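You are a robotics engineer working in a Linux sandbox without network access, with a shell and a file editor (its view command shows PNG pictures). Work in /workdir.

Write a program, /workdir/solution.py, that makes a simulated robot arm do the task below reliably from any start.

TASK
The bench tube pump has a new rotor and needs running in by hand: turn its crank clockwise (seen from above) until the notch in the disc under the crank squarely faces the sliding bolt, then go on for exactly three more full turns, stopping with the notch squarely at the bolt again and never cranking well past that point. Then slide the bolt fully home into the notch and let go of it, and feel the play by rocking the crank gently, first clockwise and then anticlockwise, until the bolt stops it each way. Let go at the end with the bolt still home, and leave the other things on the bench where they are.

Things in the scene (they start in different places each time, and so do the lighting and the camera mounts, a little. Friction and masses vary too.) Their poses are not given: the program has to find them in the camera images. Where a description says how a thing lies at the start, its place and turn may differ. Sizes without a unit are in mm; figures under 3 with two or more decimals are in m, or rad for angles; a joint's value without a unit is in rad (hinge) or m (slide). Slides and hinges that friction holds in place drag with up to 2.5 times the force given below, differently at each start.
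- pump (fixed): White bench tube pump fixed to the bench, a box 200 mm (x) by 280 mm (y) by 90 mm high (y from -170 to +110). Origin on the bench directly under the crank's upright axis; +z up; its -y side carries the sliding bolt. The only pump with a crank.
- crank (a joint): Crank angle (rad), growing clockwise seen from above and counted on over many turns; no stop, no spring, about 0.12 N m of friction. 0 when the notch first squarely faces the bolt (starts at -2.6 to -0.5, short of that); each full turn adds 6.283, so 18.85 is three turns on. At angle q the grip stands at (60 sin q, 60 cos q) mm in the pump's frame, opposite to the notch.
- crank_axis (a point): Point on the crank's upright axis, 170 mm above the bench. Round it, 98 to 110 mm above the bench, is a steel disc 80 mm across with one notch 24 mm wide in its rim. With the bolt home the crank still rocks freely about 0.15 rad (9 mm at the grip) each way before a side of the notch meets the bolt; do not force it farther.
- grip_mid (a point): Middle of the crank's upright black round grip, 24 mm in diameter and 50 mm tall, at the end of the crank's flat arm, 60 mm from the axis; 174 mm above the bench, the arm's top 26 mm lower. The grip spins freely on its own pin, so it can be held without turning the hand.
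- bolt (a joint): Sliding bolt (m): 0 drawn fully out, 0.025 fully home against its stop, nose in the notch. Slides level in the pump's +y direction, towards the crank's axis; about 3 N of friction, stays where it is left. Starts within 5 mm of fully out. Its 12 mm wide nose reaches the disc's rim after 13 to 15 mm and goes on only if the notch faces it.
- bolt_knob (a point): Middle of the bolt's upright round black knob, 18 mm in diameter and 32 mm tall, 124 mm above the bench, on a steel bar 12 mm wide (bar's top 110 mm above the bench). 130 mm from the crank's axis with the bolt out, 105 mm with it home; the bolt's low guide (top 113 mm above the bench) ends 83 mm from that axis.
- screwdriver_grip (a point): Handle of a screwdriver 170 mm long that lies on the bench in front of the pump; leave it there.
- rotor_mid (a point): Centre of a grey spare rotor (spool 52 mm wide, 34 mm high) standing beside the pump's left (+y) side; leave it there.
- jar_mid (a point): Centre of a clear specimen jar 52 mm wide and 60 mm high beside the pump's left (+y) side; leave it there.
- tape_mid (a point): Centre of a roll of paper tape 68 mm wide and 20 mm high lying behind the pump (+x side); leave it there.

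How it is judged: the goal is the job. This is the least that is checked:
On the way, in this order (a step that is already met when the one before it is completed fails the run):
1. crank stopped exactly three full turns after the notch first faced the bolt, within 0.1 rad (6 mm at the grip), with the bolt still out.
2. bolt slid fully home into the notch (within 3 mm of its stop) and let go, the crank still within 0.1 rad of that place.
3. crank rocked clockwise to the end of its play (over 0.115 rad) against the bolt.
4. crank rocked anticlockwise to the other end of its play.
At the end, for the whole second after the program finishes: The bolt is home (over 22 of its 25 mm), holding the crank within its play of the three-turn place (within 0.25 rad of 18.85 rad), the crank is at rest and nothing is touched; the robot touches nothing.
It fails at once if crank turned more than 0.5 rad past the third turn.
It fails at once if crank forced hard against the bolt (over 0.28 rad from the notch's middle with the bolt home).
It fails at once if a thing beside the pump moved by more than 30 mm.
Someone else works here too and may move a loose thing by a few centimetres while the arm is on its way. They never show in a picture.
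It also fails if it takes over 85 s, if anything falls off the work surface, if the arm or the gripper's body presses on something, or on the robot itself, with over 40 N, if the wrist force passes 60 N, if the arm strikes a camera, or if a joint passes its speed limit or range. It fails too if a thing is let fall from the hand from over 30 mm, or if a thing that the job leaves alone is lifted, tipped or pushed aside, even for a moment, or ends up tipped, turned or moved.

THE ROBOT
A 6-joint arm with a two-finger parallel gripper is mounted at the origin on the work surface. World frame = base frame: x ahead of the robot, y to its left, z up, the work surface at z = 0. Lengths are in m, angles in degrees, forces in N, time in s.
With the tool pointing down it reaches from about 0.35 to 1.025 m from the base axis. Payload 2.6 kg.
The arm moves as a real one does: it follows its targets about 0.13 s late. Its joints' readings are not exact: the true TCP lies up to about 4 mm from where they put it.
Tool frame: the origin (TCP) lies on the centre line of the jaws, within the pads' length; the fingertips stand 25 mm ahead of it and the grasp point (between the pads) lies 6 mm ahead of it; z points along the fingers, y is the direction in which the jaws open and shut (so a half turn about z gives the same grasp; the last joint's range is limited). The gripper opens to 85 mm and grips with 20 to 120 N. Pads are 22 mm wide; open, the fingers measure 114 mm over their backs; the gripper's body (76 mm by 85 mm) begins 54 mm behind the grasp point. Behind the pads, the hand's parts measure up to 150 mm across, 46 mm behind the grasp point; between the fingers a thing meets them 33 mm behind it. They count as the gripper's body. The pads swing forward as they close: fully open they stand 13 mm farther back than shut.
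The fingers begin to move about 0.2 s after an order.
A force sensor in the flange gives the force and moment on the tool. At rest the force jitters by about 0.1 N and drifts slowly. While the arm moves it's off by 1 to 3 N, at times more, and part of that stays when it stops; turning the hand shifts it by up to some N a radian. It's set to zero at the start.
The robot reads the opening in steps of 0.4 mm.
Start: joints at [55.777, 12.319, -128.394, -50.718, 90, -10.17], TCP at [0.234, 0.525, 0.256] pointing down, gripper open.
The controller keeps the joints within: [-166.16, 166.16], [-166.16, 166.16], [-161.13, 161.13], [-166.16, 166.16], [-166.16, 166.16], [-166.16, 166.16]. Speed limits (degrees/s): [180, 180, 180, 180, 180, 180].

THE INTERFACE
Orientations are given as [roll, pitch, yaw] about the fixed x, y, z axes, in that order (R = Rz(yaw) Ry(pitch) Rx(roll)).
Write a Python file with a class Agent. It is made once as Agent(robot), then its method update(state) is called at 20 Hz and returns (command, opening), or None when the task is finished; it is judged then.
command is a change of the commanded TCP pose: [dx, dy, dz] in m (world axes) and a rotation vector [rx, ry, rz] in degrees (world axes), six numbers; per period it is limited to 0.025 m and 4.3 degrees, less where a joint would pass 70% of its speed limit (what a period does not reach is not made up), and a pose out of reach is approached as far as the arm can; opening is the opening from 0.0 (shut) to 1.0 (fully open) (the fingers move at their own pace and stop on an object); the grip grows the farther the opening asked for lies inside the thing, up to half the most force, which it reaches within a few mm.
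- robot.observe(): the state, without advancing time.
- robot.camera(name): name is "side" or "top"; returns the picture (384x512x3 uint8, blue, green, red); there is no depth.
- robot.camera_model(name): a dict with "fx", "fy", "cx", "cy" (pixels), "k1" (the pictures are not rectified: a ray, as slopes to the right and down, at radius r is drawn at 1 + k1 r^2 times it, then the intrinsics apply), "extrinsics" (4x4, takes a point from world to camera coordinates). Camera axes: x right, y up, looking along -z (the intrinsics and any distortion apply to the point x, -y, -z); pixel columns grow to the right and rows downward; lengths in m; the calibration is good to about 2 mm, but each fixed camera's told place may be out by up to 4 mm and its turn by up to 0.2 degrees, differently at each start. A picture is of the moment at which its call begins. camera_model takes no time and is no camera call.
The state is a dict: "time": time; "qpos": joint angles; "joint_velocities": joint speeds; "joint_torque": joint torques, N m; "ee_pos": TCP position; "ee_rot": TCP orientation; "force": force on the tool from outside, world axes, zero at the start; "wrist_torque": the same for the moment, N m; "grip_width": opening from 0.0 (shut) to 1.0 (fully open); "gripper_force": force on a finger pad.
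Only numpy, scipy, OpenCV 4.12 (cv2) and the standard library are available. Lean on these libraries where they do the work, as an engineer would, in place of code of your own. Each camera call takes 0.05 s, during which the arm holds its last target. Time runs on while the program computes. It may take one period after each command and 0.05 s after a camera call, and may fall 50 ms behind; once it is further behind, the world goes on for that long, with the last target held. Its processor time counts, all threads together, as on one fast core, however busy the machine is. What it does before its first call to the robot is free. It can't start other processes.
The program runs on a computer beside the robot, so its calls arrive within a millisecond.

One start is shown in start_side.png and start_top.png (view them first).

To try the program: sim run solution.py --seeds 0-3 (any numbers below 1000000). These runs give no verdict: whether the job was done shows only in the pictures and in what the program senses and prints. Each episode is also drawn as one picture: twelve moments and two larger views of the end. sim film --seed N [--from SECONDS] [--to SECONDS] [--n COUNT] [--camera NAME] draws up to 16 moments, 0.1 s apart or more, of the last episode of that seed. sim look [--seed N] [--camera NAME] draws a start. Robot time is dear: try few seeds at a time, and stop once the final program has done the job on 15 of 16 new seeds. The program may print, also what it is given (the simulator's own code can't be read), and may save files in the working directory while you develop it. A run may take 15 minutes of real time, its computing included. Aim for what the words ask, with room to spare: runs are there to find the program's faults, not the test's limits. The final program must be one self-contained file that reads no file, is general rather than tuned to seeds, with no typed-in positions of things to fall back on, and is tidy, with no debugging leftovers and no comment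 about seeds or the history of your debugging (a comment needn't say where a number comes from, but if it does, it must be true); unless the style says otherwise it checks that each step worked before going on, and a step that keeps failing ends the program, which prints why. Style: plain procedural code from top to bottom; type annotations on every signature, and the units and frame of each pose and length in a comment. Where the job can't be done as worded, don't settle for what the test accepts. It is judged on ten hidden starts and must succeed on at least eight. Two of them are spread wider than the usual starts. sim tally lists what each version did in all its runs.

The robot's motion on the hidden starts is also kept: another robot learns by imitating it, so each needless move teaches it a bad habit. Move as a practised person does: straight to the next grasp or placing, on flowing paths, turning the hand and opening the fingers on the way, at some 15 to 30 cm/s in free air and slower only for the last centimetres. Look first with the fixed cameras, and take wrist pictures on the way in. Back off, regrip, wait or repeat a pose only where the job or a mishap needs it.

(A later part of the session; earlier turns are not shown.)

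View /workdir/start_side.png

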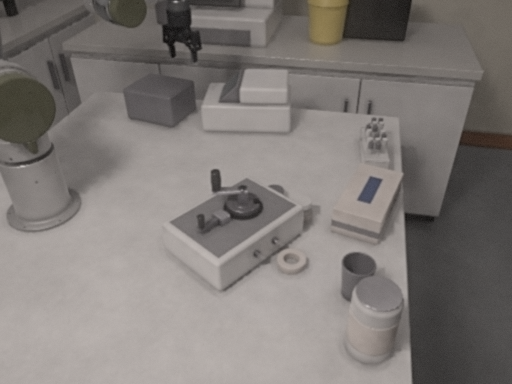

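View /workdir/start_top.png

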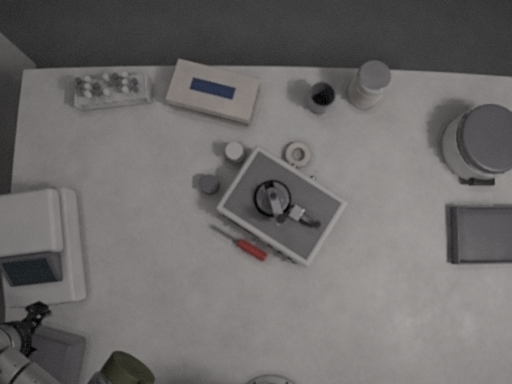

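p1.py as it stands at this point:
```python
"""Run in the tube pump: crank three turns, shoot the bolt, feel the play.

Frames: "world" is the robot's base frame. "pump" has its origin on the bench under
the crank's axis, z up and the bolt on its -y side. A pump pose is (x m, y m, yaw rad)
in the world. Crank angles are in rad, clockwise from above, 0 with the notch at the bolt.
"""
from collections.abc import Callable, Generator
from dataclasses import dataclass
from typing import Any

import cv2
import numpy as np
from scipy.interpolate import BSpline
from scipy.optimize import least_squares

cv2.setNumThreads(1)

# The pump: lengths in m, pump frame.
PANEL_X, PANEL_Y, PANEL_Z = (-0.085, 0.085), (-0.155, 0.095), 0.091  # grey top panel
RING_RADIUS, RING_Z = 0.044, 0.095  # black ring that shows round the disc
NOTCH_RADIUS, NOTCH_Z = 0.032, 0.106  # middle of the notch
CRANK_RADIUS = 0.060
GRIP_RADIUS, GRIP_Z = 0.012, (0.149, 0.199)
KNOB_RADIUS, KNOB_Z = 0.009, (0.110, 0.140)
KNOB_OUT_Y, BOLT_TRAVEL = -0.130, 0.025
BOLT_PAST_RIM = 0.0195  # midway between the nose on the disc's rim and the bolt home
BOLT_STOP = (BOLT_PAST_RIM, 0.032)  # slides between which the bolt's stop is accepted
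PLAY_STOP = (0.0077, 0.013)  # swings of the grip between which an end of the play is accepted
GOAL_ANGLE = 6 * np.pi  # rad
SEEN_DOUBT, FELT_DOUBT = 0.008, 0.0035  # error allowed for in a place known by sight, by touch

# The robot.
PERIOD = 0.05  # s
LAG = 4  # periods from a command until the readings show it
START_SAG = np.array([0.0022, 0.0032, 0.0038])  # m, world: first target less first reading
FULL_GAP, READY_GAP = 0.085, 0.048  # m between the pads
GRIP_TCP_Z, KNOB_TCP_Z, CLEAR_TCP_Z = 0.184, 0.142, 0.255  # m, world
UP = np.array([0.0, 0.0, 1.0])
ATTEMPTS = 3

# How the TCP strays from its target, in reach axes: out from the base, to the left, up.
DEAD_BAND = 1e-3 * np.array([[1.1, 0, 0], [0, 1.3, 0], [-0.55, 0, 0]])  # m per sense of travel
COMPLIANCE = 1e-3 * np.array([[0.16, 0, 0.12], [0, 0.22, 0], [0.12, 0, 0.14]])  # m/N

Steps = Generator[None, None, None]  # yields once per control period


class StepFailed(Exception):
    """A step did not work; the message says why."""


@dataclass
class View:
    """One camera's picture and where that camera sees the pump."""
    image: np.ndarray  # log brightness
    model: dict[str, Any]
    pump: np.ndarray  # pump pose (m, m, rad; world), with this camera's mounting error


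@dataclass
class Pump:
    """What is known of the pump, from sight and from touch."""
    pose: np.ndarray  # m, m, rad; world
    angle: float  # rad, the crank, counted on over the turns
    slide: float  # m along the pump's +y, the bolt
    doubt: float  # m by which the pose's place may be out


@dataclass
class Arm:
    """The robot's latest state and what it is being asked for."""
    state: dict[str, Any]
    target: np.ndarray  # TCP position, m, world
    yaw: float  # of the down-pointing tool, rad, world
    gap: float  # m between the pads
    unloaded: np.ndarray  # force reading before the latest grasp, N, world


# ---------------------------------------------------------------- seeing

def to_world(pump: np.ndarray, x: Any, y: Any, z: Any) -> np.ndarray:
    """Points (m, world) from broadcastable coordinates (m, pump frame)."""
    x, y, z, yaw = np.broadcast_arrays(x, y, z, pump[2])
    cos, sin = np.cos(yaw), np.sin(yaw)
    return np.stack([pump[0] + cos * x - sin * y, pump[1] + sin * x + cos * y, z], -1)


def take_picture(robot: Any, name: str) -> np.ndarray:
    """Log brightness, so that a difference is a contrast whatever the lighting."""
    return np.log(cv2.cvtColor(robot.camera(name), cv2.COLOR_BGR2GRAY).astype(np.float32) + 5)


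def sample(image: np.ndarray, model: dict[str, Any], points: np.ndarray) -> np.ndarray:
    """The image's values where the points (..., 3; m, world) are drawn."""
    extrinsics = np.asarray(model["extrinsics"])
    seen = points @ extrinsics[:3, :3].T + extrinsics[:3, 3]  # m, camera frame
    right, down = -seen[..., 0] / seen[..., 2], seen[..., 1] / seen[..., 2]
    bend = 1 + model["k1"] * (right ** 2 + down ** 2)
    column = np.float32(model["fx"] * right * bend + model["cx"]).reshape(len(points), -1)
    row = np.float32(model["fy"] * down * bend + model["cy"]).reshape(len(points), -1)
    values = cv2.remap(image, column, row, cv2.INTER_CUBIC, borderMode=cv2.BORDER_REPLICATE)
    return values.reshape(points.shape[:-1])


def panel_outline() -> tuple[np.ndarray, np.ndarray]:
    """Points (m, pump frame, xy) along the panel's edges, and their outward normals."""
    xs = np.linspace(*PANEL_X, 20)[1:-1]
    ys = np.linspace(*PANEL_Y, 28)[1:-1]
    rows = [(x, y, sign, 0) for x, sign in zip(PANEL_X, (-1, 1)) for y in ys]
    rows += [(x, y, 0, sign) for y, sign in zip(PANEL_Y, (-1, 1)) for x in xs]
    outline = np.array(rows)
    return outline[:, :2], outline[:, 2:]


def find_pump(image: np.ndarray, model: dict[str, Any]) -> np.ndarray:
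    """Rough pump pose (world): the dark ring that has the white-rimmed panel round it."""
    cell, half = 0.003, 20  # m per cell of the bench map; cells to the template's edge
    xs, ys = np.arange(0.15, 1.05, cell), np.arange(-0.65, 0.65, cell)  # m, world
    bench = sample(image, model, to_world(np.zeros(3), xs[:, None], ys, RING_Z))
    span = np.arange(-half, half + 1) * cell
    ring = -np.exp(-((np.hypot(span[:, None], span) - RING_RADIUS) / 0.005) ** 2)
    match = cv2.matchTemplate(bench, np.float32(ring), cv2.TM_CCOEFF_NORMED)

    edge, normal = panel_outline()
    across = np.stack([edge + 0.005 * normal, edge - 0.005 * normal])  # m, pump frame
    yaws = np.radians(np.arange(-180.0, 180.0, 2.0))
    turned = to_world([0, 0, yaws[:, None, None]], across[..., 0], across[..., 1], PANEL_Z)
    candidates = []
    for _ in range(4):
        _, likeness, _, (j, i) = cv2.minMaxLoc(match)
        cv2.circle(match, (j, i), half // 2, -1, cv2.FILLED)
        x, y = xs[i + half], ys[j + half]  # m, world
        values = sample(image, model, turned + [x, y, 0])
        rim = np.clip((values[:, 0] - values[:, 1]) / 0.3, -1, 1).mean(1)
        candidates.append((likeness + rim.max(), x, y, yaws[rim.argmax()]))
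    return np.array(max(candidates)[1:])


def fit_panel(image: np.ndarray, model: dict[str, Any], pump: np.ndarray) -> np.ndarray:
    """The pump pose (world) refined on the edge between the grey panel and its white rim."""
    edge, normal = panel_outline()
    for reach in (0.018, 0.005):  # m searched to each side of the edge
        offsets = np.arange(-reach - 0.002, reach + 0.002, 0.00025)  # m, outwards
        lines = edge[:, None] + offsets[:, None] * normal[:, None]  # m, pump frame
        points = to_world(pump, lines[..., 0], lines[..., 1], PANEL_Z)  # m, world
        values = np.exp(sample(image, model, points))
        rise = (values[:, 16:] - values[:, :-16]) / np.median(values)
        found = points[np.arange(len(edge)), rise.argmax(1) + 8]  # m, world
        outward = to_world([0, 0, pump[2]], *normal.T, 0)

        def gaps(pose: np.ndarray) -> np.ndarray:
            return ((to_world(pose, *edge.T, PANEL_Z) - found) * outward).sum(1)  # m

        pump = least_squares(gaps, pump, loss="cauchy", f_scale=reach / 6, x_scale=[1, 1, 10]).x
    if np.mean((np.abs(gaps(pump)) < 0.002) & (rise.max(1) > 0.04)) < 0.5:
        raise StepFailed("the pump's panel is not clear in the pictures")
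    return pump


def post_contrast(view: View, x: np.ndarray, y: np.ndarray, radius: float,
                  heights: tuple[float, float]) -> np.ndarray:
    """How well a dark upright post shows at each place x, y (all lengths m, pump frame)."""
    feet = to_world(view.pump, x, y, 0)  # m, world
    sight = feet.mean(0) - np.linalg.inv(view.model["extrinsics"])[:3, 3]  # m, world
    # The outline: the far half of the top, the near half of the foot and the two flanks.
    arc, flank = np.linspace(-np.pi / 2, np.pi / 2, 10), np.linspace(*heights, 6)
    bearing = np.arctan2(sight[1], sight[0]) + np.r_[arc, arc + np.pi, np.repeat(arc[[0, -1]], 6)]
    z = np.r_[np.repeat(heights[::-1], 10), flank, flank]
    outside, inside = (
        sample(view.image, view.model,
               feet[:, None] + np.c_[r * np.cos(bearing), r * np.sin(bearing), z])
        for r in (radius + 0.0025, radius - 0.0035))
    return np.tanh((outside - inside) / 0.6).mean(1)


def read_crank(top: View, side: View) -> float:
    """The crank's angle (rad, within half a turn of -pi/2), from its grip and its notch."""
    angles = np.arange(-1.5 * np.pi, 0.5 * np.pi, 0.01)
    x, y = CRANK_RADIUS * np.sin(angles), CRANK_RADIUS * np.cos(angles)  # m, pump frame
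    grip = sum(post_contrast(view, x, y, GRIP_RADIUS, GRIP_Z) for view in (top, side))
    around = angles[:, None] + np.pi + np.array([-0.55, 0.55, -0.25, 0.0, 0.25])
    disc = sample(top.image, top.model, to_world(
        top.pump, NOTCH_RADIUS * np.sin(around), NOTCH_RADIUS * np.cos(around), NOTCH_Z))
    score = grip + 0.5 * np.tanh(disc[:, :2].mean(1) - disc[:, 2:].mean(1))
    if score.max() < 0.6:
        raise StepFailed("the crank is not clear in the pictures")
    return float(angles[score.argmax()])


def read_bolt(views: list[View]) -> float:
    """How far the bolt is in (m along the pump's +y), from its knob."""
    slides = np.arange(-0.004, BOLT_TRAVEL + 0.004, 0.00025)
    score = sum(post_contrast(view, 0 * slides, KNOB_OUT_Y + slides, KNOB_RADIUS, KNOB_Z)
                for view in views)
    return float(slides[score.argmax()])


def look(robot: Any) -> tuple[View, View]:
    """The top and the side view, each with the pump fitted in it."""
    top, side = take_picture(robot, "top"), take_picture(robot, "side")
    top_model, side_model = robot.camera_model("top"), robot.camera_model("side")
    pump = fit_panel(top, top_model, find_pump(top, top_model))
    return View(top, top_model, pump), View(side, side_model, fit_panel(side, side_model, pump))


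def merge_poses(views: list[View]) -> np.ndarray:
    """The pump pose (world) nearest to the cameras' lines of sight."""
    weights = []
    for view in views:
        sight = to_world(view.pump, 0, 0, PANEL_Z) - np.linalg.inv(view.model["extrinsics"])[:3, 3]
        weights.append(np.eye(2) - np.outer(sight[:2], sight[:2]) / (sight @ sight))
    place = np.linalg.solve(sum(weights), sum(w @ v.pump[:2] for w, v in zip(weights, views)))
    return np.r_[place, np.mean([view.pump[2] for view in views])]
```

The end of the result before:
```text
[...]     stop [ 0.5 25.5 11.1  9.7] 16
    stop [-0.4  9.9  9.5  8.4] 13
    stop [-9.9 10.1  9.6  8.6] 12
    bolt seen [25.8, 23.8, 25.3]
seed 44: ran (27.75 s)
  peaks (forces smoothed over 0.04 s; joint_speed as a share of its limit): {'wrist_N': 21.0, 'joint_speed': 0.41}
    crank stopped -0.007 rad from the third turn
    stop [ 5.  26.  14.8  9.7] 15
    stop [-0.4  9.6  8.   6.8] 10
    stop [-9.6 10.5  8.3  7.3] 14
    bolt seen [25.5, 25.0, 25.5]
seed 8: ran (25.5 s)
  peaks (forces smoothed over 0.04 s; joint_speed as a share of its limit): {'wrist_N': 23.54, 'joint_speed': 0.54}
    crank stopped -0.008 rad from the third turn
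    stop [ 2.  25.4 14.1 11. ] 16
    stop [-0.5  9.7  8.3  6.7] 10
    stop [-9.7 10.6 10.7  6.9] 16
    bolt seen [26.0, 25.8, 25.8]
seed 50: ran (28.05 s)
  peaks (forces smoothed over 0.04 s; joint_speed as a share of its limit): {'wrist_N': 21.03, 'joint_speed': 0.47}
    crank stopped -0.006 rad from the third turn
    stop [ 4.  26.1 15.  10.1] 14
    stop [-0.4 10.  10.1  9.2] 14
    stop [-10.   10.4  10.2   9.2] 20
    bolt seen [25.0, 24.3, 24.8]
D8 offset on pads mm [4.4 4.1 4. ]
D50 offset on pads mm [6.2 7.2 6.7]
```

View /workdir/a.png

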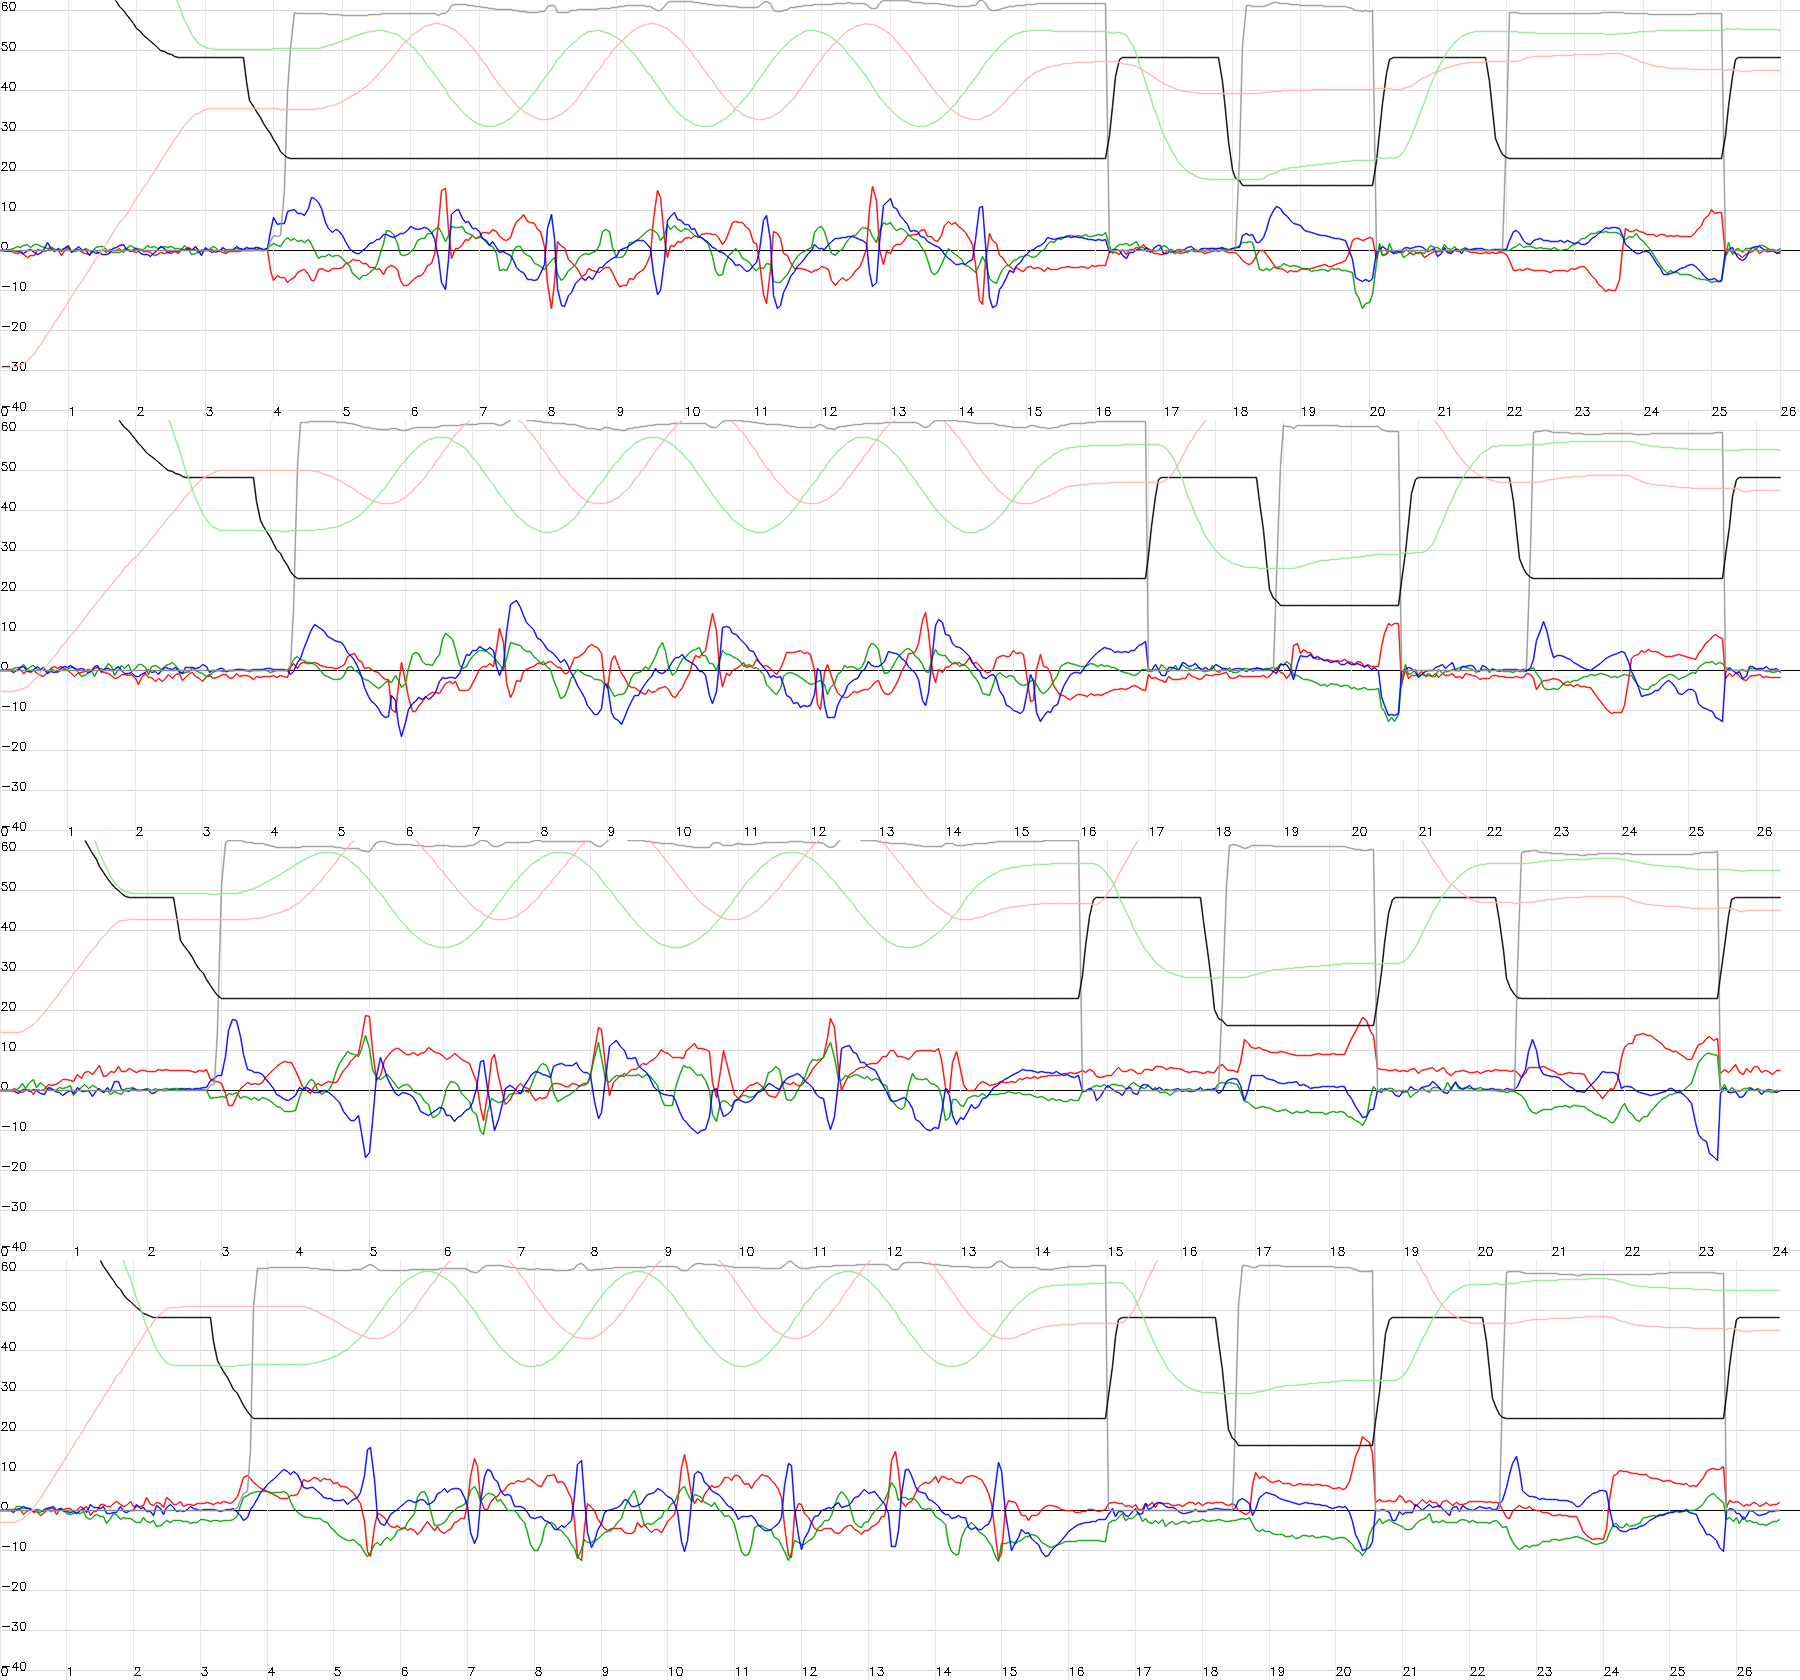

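```bash
cd /workdir; cat > he.py <<'E'
import numpy as np,pickle,p1 as S
class R:
    def __init__(s,i): s.d=pickle.load(open(f'data/s{i}.pkl','rb'))
    def camera(s,n): return s.d[n][0][0]
    def camera_model(s,n): return s.d[n][1]
E=[]
for n in 'C0 C1 D24 D31 D40 D11 D44 D35 D8 D50'.split():
    v=S.look(R(int(n[1:])));p=S.merge_poses(v)
    L=np.load(f'logs/{n}.npy');k0=np.argmax(L[:,12]>50);k1=k0+np.argmax(np.r_[L[k0:,12],0]<20);m=np.arange(k0+5,k1-5)
    ex=np.array([np.cos(p[2]),np.sin(p[2])]);ey=np.array([-ex[1],ex[0]])
    w=np.linalg.lstsq(np.c_[L[m,7:9]@ex,L[m,7:9]@ey,0*m+1],L[m,18],rcond=None)[0]
    c=S.fit_axis(L[m,4:6],p[:2])-w[0]*ey
    E.append(np.r_[c-p[:2],c-v[0].pump[:2],c-v[1].pump[:2],(c-p[:2])@ex,-w[0],w[1]]*1e3);print(n,p.round(2),E[-1].round(1))
print(np.mean(E,0).round(1),np.std(E,0).round(1))
E
python3 he.py; cat p2.py
```

```text

# ---------------------------------------------------------------- moving

def nearest_turn(angle: float, near: float) -> float:
    """The angle plus the whole turns that bring it closest to `near` (all rad)."""
    return angle + 2 * np.pi * round((near - angle) / (2 * np.pi))


def grip_place(pump: Pump, angle: float) -> np.ndarray:
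    """The TCP (m, world) that holds the crank's grip at this crank angle (rad)."""
    return to_world(pump.pose, CRANK_RADIUS * np.sin(angle), CRANK_RADIUS * np.cos(angle),
                    GRIP_TCP_Z)


def pump_direction(pump: Pump, angle: float) -> np.ndarray:
    """Level unit vector (world) at `angle` (rad) clockwise from the pump's +y."""
    return to_world([0, 0, pump.pose[2]], np.sin(angle), np.cos(angle), 0)


def reach_axes(place: np.ndarray) -> np.ndarray:
    """The reach axes at `place` (m, world), as columns in the world frame."""
    outward = np.r_[place[:2], 0] / np.linalg.norm(place[:2])
    return np.column_stack([outward, np.cross(UP, outward), UP])


def felt_angle(arm: Arm, pump: Pump) -> float:
    """The crank's angle (rad) according to the hand that holds its grip."""
    x, y = arm.state["ee_pos"][:2] - pump.pose[:2]  # m, world axes
    return nearest_turn(np.arctan2(x, y) + pump.pose[2], pump.angle)


def jaw_yaw(arm: Arm, pump: Pump) -> float:
    """The nearest tool yaw (rad, world) in the wrist's range with the jaws across the bolt."""
    swing = np.arctan2(pump.pose[1], pump.pose[0]) - np.arctan2(arm.target[1], arm.target[0])
    yaws = pump.pose[2] + np.pi * np.arange(-2.5, 3)
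    wrist = arm.state["qpos"][5] + np.degrees(swing - (yaws - arm.yaw))  # degrees, last joint
    yaws = yaws[np.abs(wrist) < 152]
    return float(yaws[np.abs(yaws - arm.yaw).argmin()])


def glide(arm: Arm, way: list[np.ndarray], yaw: float) -> Steps:
    """Flow past the points of `way` (m, world) to its last one, slowing for the end.

    On the way the hand turns to `yaw` (rad, world) and the fingers get ready to grasp.
    """
    points = np.array([arm.target, *way])
    degree = min(3, len(way))
    knots = np.pad(np.linspace(0, 1, len(points) - degree + 1), degree, "edge")
    path = BSpline(knots, points, degree)(np.linspace(0, 1, 400))  # m, world
    along = np.r_[0, np.cumsum(np.linalg.norm(np.diff(path, axis=0), axis=1))]  # m
    speed = np.clip(np.sqrt(np.minimum(1.6 * along, 0.6 * (along[-1] - along))), 0.005, 0.28)
    times = np.r_[0, np.cumsum(2 * np.diff(along) / (speed[1:] + speed[:-1]))]  # s
    first_yaw, first_gap = arm.yaw, arm.gap
    times *= max(1, 1.8 * abs(yaw - first_yaw) / times[-1])  # leave the wrist time to turn
    for time in np.arange(PERIOD, times[-1] + PERIOD, PERIOD):
        share = np.sin(np.pi / 2 * min(1, time / (0.75 * times[-1]))) ** 2
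        arm.target = np.array([np.interp(time, times, axis) for axis in path.T])
        arm.yaw = first_yaw + share * (yaw - first_yaw)
        arm.gap = first_gap + share * (READY_GAP - first_gap)
        yield


def reach(arm: Arm, pump: Pump, place: np.ndarray) -> Steps:
    """Bring the open jaws round the post at `place` (TCP, m, world)."""
    if arm.target[2] > CLEAR_TCP_Z - 0.02:
        above = np.r_[place[:2], CLEAR_TCP_Z]  # m, world
        way = [above + 0.15 * (arm.target - above), above, (above + place) / 2]  # m, world
        yaw = jaw_yaw(arm, pump)
    else:
        # Grip, hub and knob line up with the gap between the jaws, so a low arc will do.
        way = [np.r_[(arm.target + share * (place - arm.target))[:2], GRIP_TCP_Z + 0.03]
               for share in (0.15, 0.85)]  # m, world
        yaw = arm.yaw
    for _ in glide(arm, [*way, place], yaw):
        yield
        if np.linalg.norm(load(arm)) > 20:
            raise StepFailed("the hand bumped into something on its way")


def load(arm: Arm) -> np.ndarray:
    """The force (N, world) that things put on the hand."""
    return arm.state["force"] - arm.unloaded


def give(arm: Arm, force: np.ndarray) -> np.ndarray:
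    """How far (m, world) this force (N, world) pushes the TCP off its target."""
    axes = reach_axes(arm.target)
    return axes @ COMPLIANCE @ axes.T @ force


def dead_band(arm: Arm, heading: np.ndarray) -> np.ndarray:
    """How far (m, world) joint friction holds the TCP back as it moves along `heading` (world)."""
    axes = reach_axes(arm.target)
    return axes @ DEAD_BAND @ np.tanh(20 * heading @ axes)


def holds(arm: Arm, radius: float) -> bool:
    """Whether the pads are pressing on a post of this radius (m)."""
    width = arm.state["grip_width"] * FULL_GAP  # m
    return arm.state["gripper_force"] > 15 and abs(width - 2 * radius) < 0.003


def grasp(arm: Arm, pump: Pump, radius: float) -> Steps:
    """Close on a post of this radius (m), giving way to the pad that meets it first."""
    jaws = pump_direction(pump, np.pi / 2)
    shut = 2 * radius - 0.004  # m
    arm.unloaded = arm.state["force"]
    arm.gap = 2 * (radius + pump.doubt)
    for period in range(round(4.0 / PERIOD)):
        if period <= LAG:  # the fingers have not begun to move yet
            arm.unloaded = (arm.unloaded + arm.state["force"]) / 2
        push = load(arm) @ jaws  # N
        if arm.gap == shut and holds(arm, radius) and abs(push) < 6:
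            return
        arm.gap = max(shut, arm.gap - PERIOD * np.interp(abs(push), [3, 8], [0.028, 0.006]))
        arm.target = arm.target + PERIOD * 0.0006 * (push - np.clip(push, -1.5, 1.5)) * jaws
        yield
    if not holds(arm, radius):
        raise StepFailed(f"the fingers got no hold of the {2000 * radius:.0f} mm post")


def let_go(arm: Arm) -> Steps:
    """Stop pushing and open the fingers until they are clear of what they held."""
    arm.target = np.array(arm.state["ee_pos"])
    arm.gap = READY_GAP
    for _ in range(round(2.0 / PERIOD)):
        yield
        if arm.state["grip_width"] * FULL_GAP > 2 * GRIP_RADIUS + 0.004:
            return
    raise StepFailed("the fingers do not open")


def feel_stop(arm: Arm, position: Callable[[], float], heading: Callable[[], np.ndarray],
              window: tuple[float, float], creep: float) -> Steps:
    """Move what is held along `heading` (world) until a stop resists it.

    The stop is expected while `position` is within `window` (both m along the motion);
    that stretch is taken at the `creep` speed (m/s).
    """
    start = position()  # m
    steps, drags, pressed = [], [], 0  # m; N; periods
    arm.target = arm.target + dead_band(arm, heading())
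    for _ in range(round(6.0 / PERIOD)):
        resistance = -load(arm) @ heading()  # N
        short = window[0] - position()  # m
        if short > 0 and position() > start + 0.001:
            drags.append(resistance)
        limit = np.median(drags[-8:]) + 4 if drags and short <= 0 else 20  # N
        pressed = pressed + 1 if resistance > limit else 0
        if pressed == 2 and short > 0:
            raise StepFailed(f"blocked {1000 * short:.0f} mm or more short of the stop")
        if pressed == 2:
            print('stop',np.round([1000*start,1000*position(),resistance,limit],1),len(drags)) #DBG
            return
        if position() > window[1]:
            break
        speed = min(0.008 * (len(steps) + 1), 8 * (short - sum(steps[-LAG:])))  # m/s
        steps.append(PERIOD * np.clip(speed, creep, 0.035))
        sideways = load(arm) + resistance * heading()  # N, world
        arm.target = arm.target + steps[-1] * heading() + 0.15 * give(arm, sideways)
        yield
    raise StepFailed("no stop was felt where there should be one")


# ---------------------------------------------------------------- the job

def take_crank(arm: Arm, pump: Pump) -> Steps:
    """Grasp the crank's grip, and place the pump's axis by where the hand finds it."""
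    yield from reach(arm, pump, grip_place(pump, pump.angle))
    yield from grasp(arm, pump, GRIP_RADIUS)
    pump.pose[:2] += (arm.state["ee_pos"] - grip_place(pump, pump.angle))[:2]


def fit_axis(trail: np.ndarray, guess: np.ndarray) -> np.ndarray:
    """The centre of the crank's circle through the hand's trail (all xy, m, world)."""
    def errors(centre: np.ndarray) -> np.ndarray:
        return np.r_[np.linalg.norm(trail - centre, axis=1) - CRANK_RADIUS, 0.2 * (centre - guess)]

    return least_squares(errors, guess, method="lm").x


def run_in(arm: Arm, pump: Pump) -> Steps:
    """Crank clockwise to the goal, learning the axis from where the crank leads the hand."""
    yield from take_crank(arm, pump)
    guess = pump.pose[:2].copy()  # m, world
    trail = [arm.state["ee_pos"][:2]]  # m, world
    aims = [arm.target] * LAG  # m, world: past targets without the dead band
    bias, drag = arm.target - grip_place(pump, pump.angle), 0.0  # m, world; N
    asked, rate, steps = pump.angle, 0.0, []  # rad; rad/s; rad
    for _ in range(round(25.0 / PERIOD)):
        hand = arm.state["ee_pos"][:2]  # m, world
        if np.linalg.norm(hand - trail[-1]) > 0.004:
            trail.append(hand)
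            pump.pose[:2] = fit_axis(np.array(trail[-70:]), guess)
        pump.angle = felt_angle(arm, pump)
        if not holds(arm, GRIP_RADIUS):
            raise StepFailed("the crank's grip slipped from the fingers")
        if drag > 15:
            raise StepFailed("the crank is jammed")
        left = GOAL_ANGLE - pump.angle - sum(steps[-LAG:])  # rad still to be asked for
        if pump.angle > GOAL_ANGLE - 0.008:
            break
        left = max(left, 0.0)
        rate = min(rate + 1.5 * PERIOD, 2.0, np.sqrt(5 * left), 7 * left + 0.04)
        steps.append(rate * PERIOD)
        asked += steps[-1]

        # The arm is stiff, so the target allows for its bias, its give and its dead band.
        stray = (aims[-LAG] + aims[1 - LAG]) / 2 - np.r_[hand, GRIP_TCP_Z]  # m, world
        bias += 0.15 * (stray + give(arm, load(arm)) - bias)
        drag += 0.15 * (-load(arm) @ pump_direction(pump, pump.angle + np.pi / 2) - drag)
        ahead = pump_direction(pump, asked + np.pi / 2)
        aims.append(grip_place(pump, asked) + bias + give(arm, np.clip(drag, 0, 7) * ahead))
        arm.target = aims[-1] + dead_band(arm, ahead)
        yield
    if abs(pump.angle - GOAL_ANGLE) > 0.05:
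        raise StepFailed(f"the crank stopped {pump.angle - GOAL_ANGLE:+.2f} rad from its goal")
    pump.doubt = FELT_DOUBT
    print(f"crank stopped {pump.angle - GOAL_ANGLE:+.3f} rad from the third turn")
    print('axis',pump.pose,'guess err',((guess-pump.pose[:2])*1000).round(1)) #DBG


def shoot_bolt(arm: Arm, pump: Pump) -> Steps:
    """Slide the bolt to its stop and let go of it."""
    yield from reach(arm, pump, to_world(pump.pose, 0, KNOB_OUT_Y + pump.slide, KNOB_TCP_Z))
    yield from grasp(arm, pump, KNOB_RADIUS)
    inward = pump_direction(pump, 0.0)
    out = arm.state["ee_pos"] @ inward - pump.slide  # m along `inward`: the TCP with the bolt out

    def slide() -> float:
        return arm.state["ee_pos"] @ inward - out  # m

    yield from feel_stop(arm, slide, lambda: inward, BOLT_STOP, 0.010)
    pump.slide = slide()
    if not holds(arm, KNOB_RADIUS):
        raise StepFailed("the bolt's knob slipped from the fingers")
    print(f"bolt met its stop at {1000 * pump.slide:.1f} mm")
    yield from let_go(arm)


def rock(arm: Arm, pump: Pump, sense: int) -> Steps:
    """Turn the held crank gently until the bolt stops it (sense +1: clockwise)."""
    def swing() -> float:
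        return sense * CRANK_RADIUS * (felt_angle(arm, pump) - GOAL_ANGLE)  # m, at the grip

    def heading() -> np.ndarray:
        return pump_direction(pump, felt_angle(arm, pump) + sense * np.pi / 2)

    yield from feel_stop(arm, swing, heading, PLAY_STOP, 0.004)
    pump.angle = felt_angle(arm, pump)
    print(f"play ends at {pump.angle - GOAL_ANGLE:+.3f} rad")


def attempt_job(robot: Any, arm: Arm, pump: Pump) -> Steps:
    """Look at the pump and do whatever is left of the job."""
    top, side = look(robot)
    pump.pose, pump.doubt = merge_poses([top, side]), SEEN_DOUBT
    pump.angle = nearest_turn(read_crank(top, side), pump.angle)
    pump.slide = read_bolt([top, side])
    print('seen',pump) #DBG

    if pump.slide < BOLT_PAST_RIM:
        yield from run_in(arm, pump)
        yield from let_go(arm)
    yield from shoot_bolt(arm, pump)

    yield from take_crank(arm, pump)
    yield from rock(arm, pump, +1)
    yield from rock(arm, pump, -1)
    yield from let_go(arm)
    yield from glide(arm, [np.r_[arm.target[:2], CLEAR_TCP_Z]], arm.yaw)

    top.image, side.image = take_picture(robot, "top"), take_picture(robot, "side")
    print('bolt seen',[round(1000*read_bolt(v),1) for v in ([side],[top],[top,side])]) #DBG
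    pump.slide = read_bolt([top, side])
    if pump.slide < BOLT_PAST_RIM:
        raise StepFailed("the cameras do not see the bolt home")
    print(f"done: the cameras see the bolt {1000 * pump.slide:.1f} mm in")


def job(robot: Any, arm: Arm) -> Steps:
    """Do the job; after a mishap, stand clear of the cameras and take it up again."""
    lookout = arm.target.copy()  # m, world
    pump = Pump(np.zeros(3), -np.pi / 2, 0.0, np.inf)  # the crank starts between -pi and 0
    for attempt in range(1, ATTEMPTS + 1):
        try:
            yield from attempt_job(robot, arm, pump)
            return
        except StepFailed as reason:
            print(f"attempt {attempt} of {ATTEMPTS} failed: {reason}")
        if np.linalg.norm(arm.target - lookout) > 0.01:
            yield from let_go(arm)
            above = np.r_[arm.target[:2], CLEAR_TCP_Z]  # m, world
            yield from glide(arm, [above, above + 0.02 * UP, lookout], arm.yaw)
    raise StepFailed("no attempts are left")


class Agent:
    """Runs the job one period at a time and turns its targets into commands."""

    def __init__(self, robot: Any) -> None:
        state = robot.observe()
        self.arm = Arm(state, state["ee_pos"] + START_SAG, np.radians(state["ee_rot"][2]),
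                       FULL_GAP, state["force"])
        self.steps = job(robot, self.arm)

    def update(self, state: dict[str, Any]) -> tuple[np.ndarray, float] | None:
        arm = self.arm
        arm.state, target, yaw = state, arm.target, arm.yaw
        try:
            next(self.steps)
        except StopIteration:
            return None
        except StepFailed as reason:
            print(f"giving up: {reason}")
            return None
        return np.r_[arm.target - target, 0, 0, np.degrees(arm.yaw - yaw)], arm.gap / FULL_GAP
Traceback (most recent call last):
  File "/workdir/he.py", line 12, in <module>
    c=S.fit_axis(L[m,4:6],p[:2])-w[0]*ey
      ^^^^^^^^^^
AttributeError: module 'p1' has no attribute 'fit_axis'
```

```bash
cd /workdir; cat p1.py p2.py | grep -v '#DBG' > solution.py; sed -i 's/p1 as S/solution as S/' he.py; python3 -c "
import numpy as np; np.set_printoptions(suppress=True,linewidth=200); exec(open('he.py').read())"
```

```text
C0 [ 0.67 -0.04 -0.43] [-3.3  1.9 -5.6  1.3 -1.3  3.  -3.8  3.7 -0.1]
C1 [0.54 0.03 0.33] [-1.5 -1.8  0.5 -4.5 -5.   6.3 -2.  -0.3  0.3]
D24 [ 0.48 -0.05  0.11] [ 0.9 -0.2  1.5 -4.6 -2.2 10.4  0.9  0.3  0.8]
D31 [ 0.6  -0.11 -0.21] [-1.8  2.3 -7.4  0.8  3.7  4.2 -2.2  4.6  0.6]
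D40 [ 0.62 -0.01 -0.45] [-1.6  1.2  4.   3.2 -6.8 -2.4 -2.   1.9  1.4]
D11 [ 0.61 -0.03 -0.92] [ 0.3  2.4  2.6  3.  -1.8  1.5 -1.7  0.   0.6]
D44 [ 0.53 -0.11  0.58] [-3.2  5.5 -4.3  3.2 -2.8 10.2  0.4  6.2 -0.8]
D35 [ 0.45 -0.07  0.  ] [-1.6  3.3 -2.1  1.8 -1.8  6.4 -1.6  3.2  0.9]
D8 [0.43 0.24 0.7 ] [-3.   2.7 -3.7  1.1 -3.4  7.4 -0.6  4.2 -0.4]
D50 [0.52 0.09 0.74] [-0.7  5.9  1.4  5.9 -3.2  6.9  3.4  6.7 -2.3]
[-1.5  2.3 -1.3  1.1 -2.5  5.4 -0.9  3.1  0.1] [1.4 2.2 3.6 3.2 2.6 3.7 1.9 2.4 1. ]
```

```bash
cd /workdir; python3 - <<'E'
def rep(a,b):
    global s
    assert s.count(a)==1,a
    s=s.replace(a,b)
s=open('solution.py').read()
rep("FULL_GAP, READY_GAP =","HAND_EYE = np.array([-0.0015, 0.002])  # m, world xy: a place as felt less the place as seen\nFULL_GAP, READY_GAP =")
rep("return np.r_[place, np.mean","return np.r_[place + HAND_EYE, np.mean")
rep("nearest to the cameras' lines of sight.","nearest to the cameras' lines of sight, as the arm reads it.")
rep('''        left = GOAL_ANGLE - pump.angle - sum(steps[-LAG:])  # rad still to be asked for
''','')
rep("        left = max(left, 0.0)\n","        left = max(GOAL_ANGLE - pump.angle - sum(steps[-LAG:]), 0.0)  # rad still to be asked for\n")
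rep('''    arm.unloaded = arm.state["force"]
    arm.gap''','''    arm.gap''')
open('solution.py','w').write(s)
base=s
rep("        if drag > 15:","        if pump.angle>7 and not T: T.append(1); raise StepFailed('injected')\n        if drag > 15:")
rep("    yield from rock(arm, pump, -1)","    if len(T)==1: T.append(1); raise StepFailed('injected')\n    yield from rock(arm, pump, -1)")
open('f1.py','w').write(s+"\nT=[]\n")
s=base
rep("    pump.angle = nearest_turn(read_crank","    pump.pose[:2]+=(.007*pump_direction(pump,np.pi/2)-.004*pump_direction(pump,0))[:2]\n    pump.angle = nearest_turn(read_crank")
open('f2.py','w').write(s)
E
sim run f1.py --seeds 37; sim run f2.py --seeds 2; sim run f2.py --seeds 6
```

```text
seed 37: ran (45.3 s)
  peaks (forces smoothed over 0.04 s; joint_speed as a share of its limit): {'wrist_N': 31.57, 'joint_speed': 0.35}
  printed:
    attempt 1 of 3 failed: injected
    crank stopped -0.008 rad from the third turn
    attempt 2 of 3 failed: blocked 0 mm or more short of the stop
    bolt met its stop at 24.9 mm
    play ends at +0.160 rad
    attempt 3 of 3 failed: injected
    giving up: no attempts are left
seed 37 drawn, picture: /workdir/pics/film_78_37.png
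1 run
seed 2: ran (47.85 s, 0.1 s of it while the program computed)
  peaks (forces smoothed over 0.04 s; joint_speed as a share of its limit): {'wrist_N': 28.62, 'joint_speed': 0.26}
  printed:
    attempt 1 of 3 failed: the fingers got no hold of the 24 mm post
    attempt 2 of 3 failed: the fingers got no hold of the 24 mm post
    crank stopped -0.008 rad from the third turn
    bolt met its stop at 25.2 mm
    play ends at +0.166 rad
    play ends at -0.172 rad
    done: the cameras see the bolt 23.8 mm in
seed 2 drawn, picture: /workdir/pics/film_79_2.png
1 run
seed 6: ran (26.7 s)
  peaks (forces smoothed over 0.04 s; joint_speed as a share of its limit): {'wrist_N': 21.63, 'joint_speed': 0.2}
  printed:
    crank stopped -0.006 rad from the third turn
    bolt met its stop at 24.8 mm
    play ends at +0.160 rad
    play ends at -0.174 rad
    done: the cameras see the bolt 24.8 mm in
seed 6 drawn, picture: /workdir/pics/film_80_6.png
1 run
```

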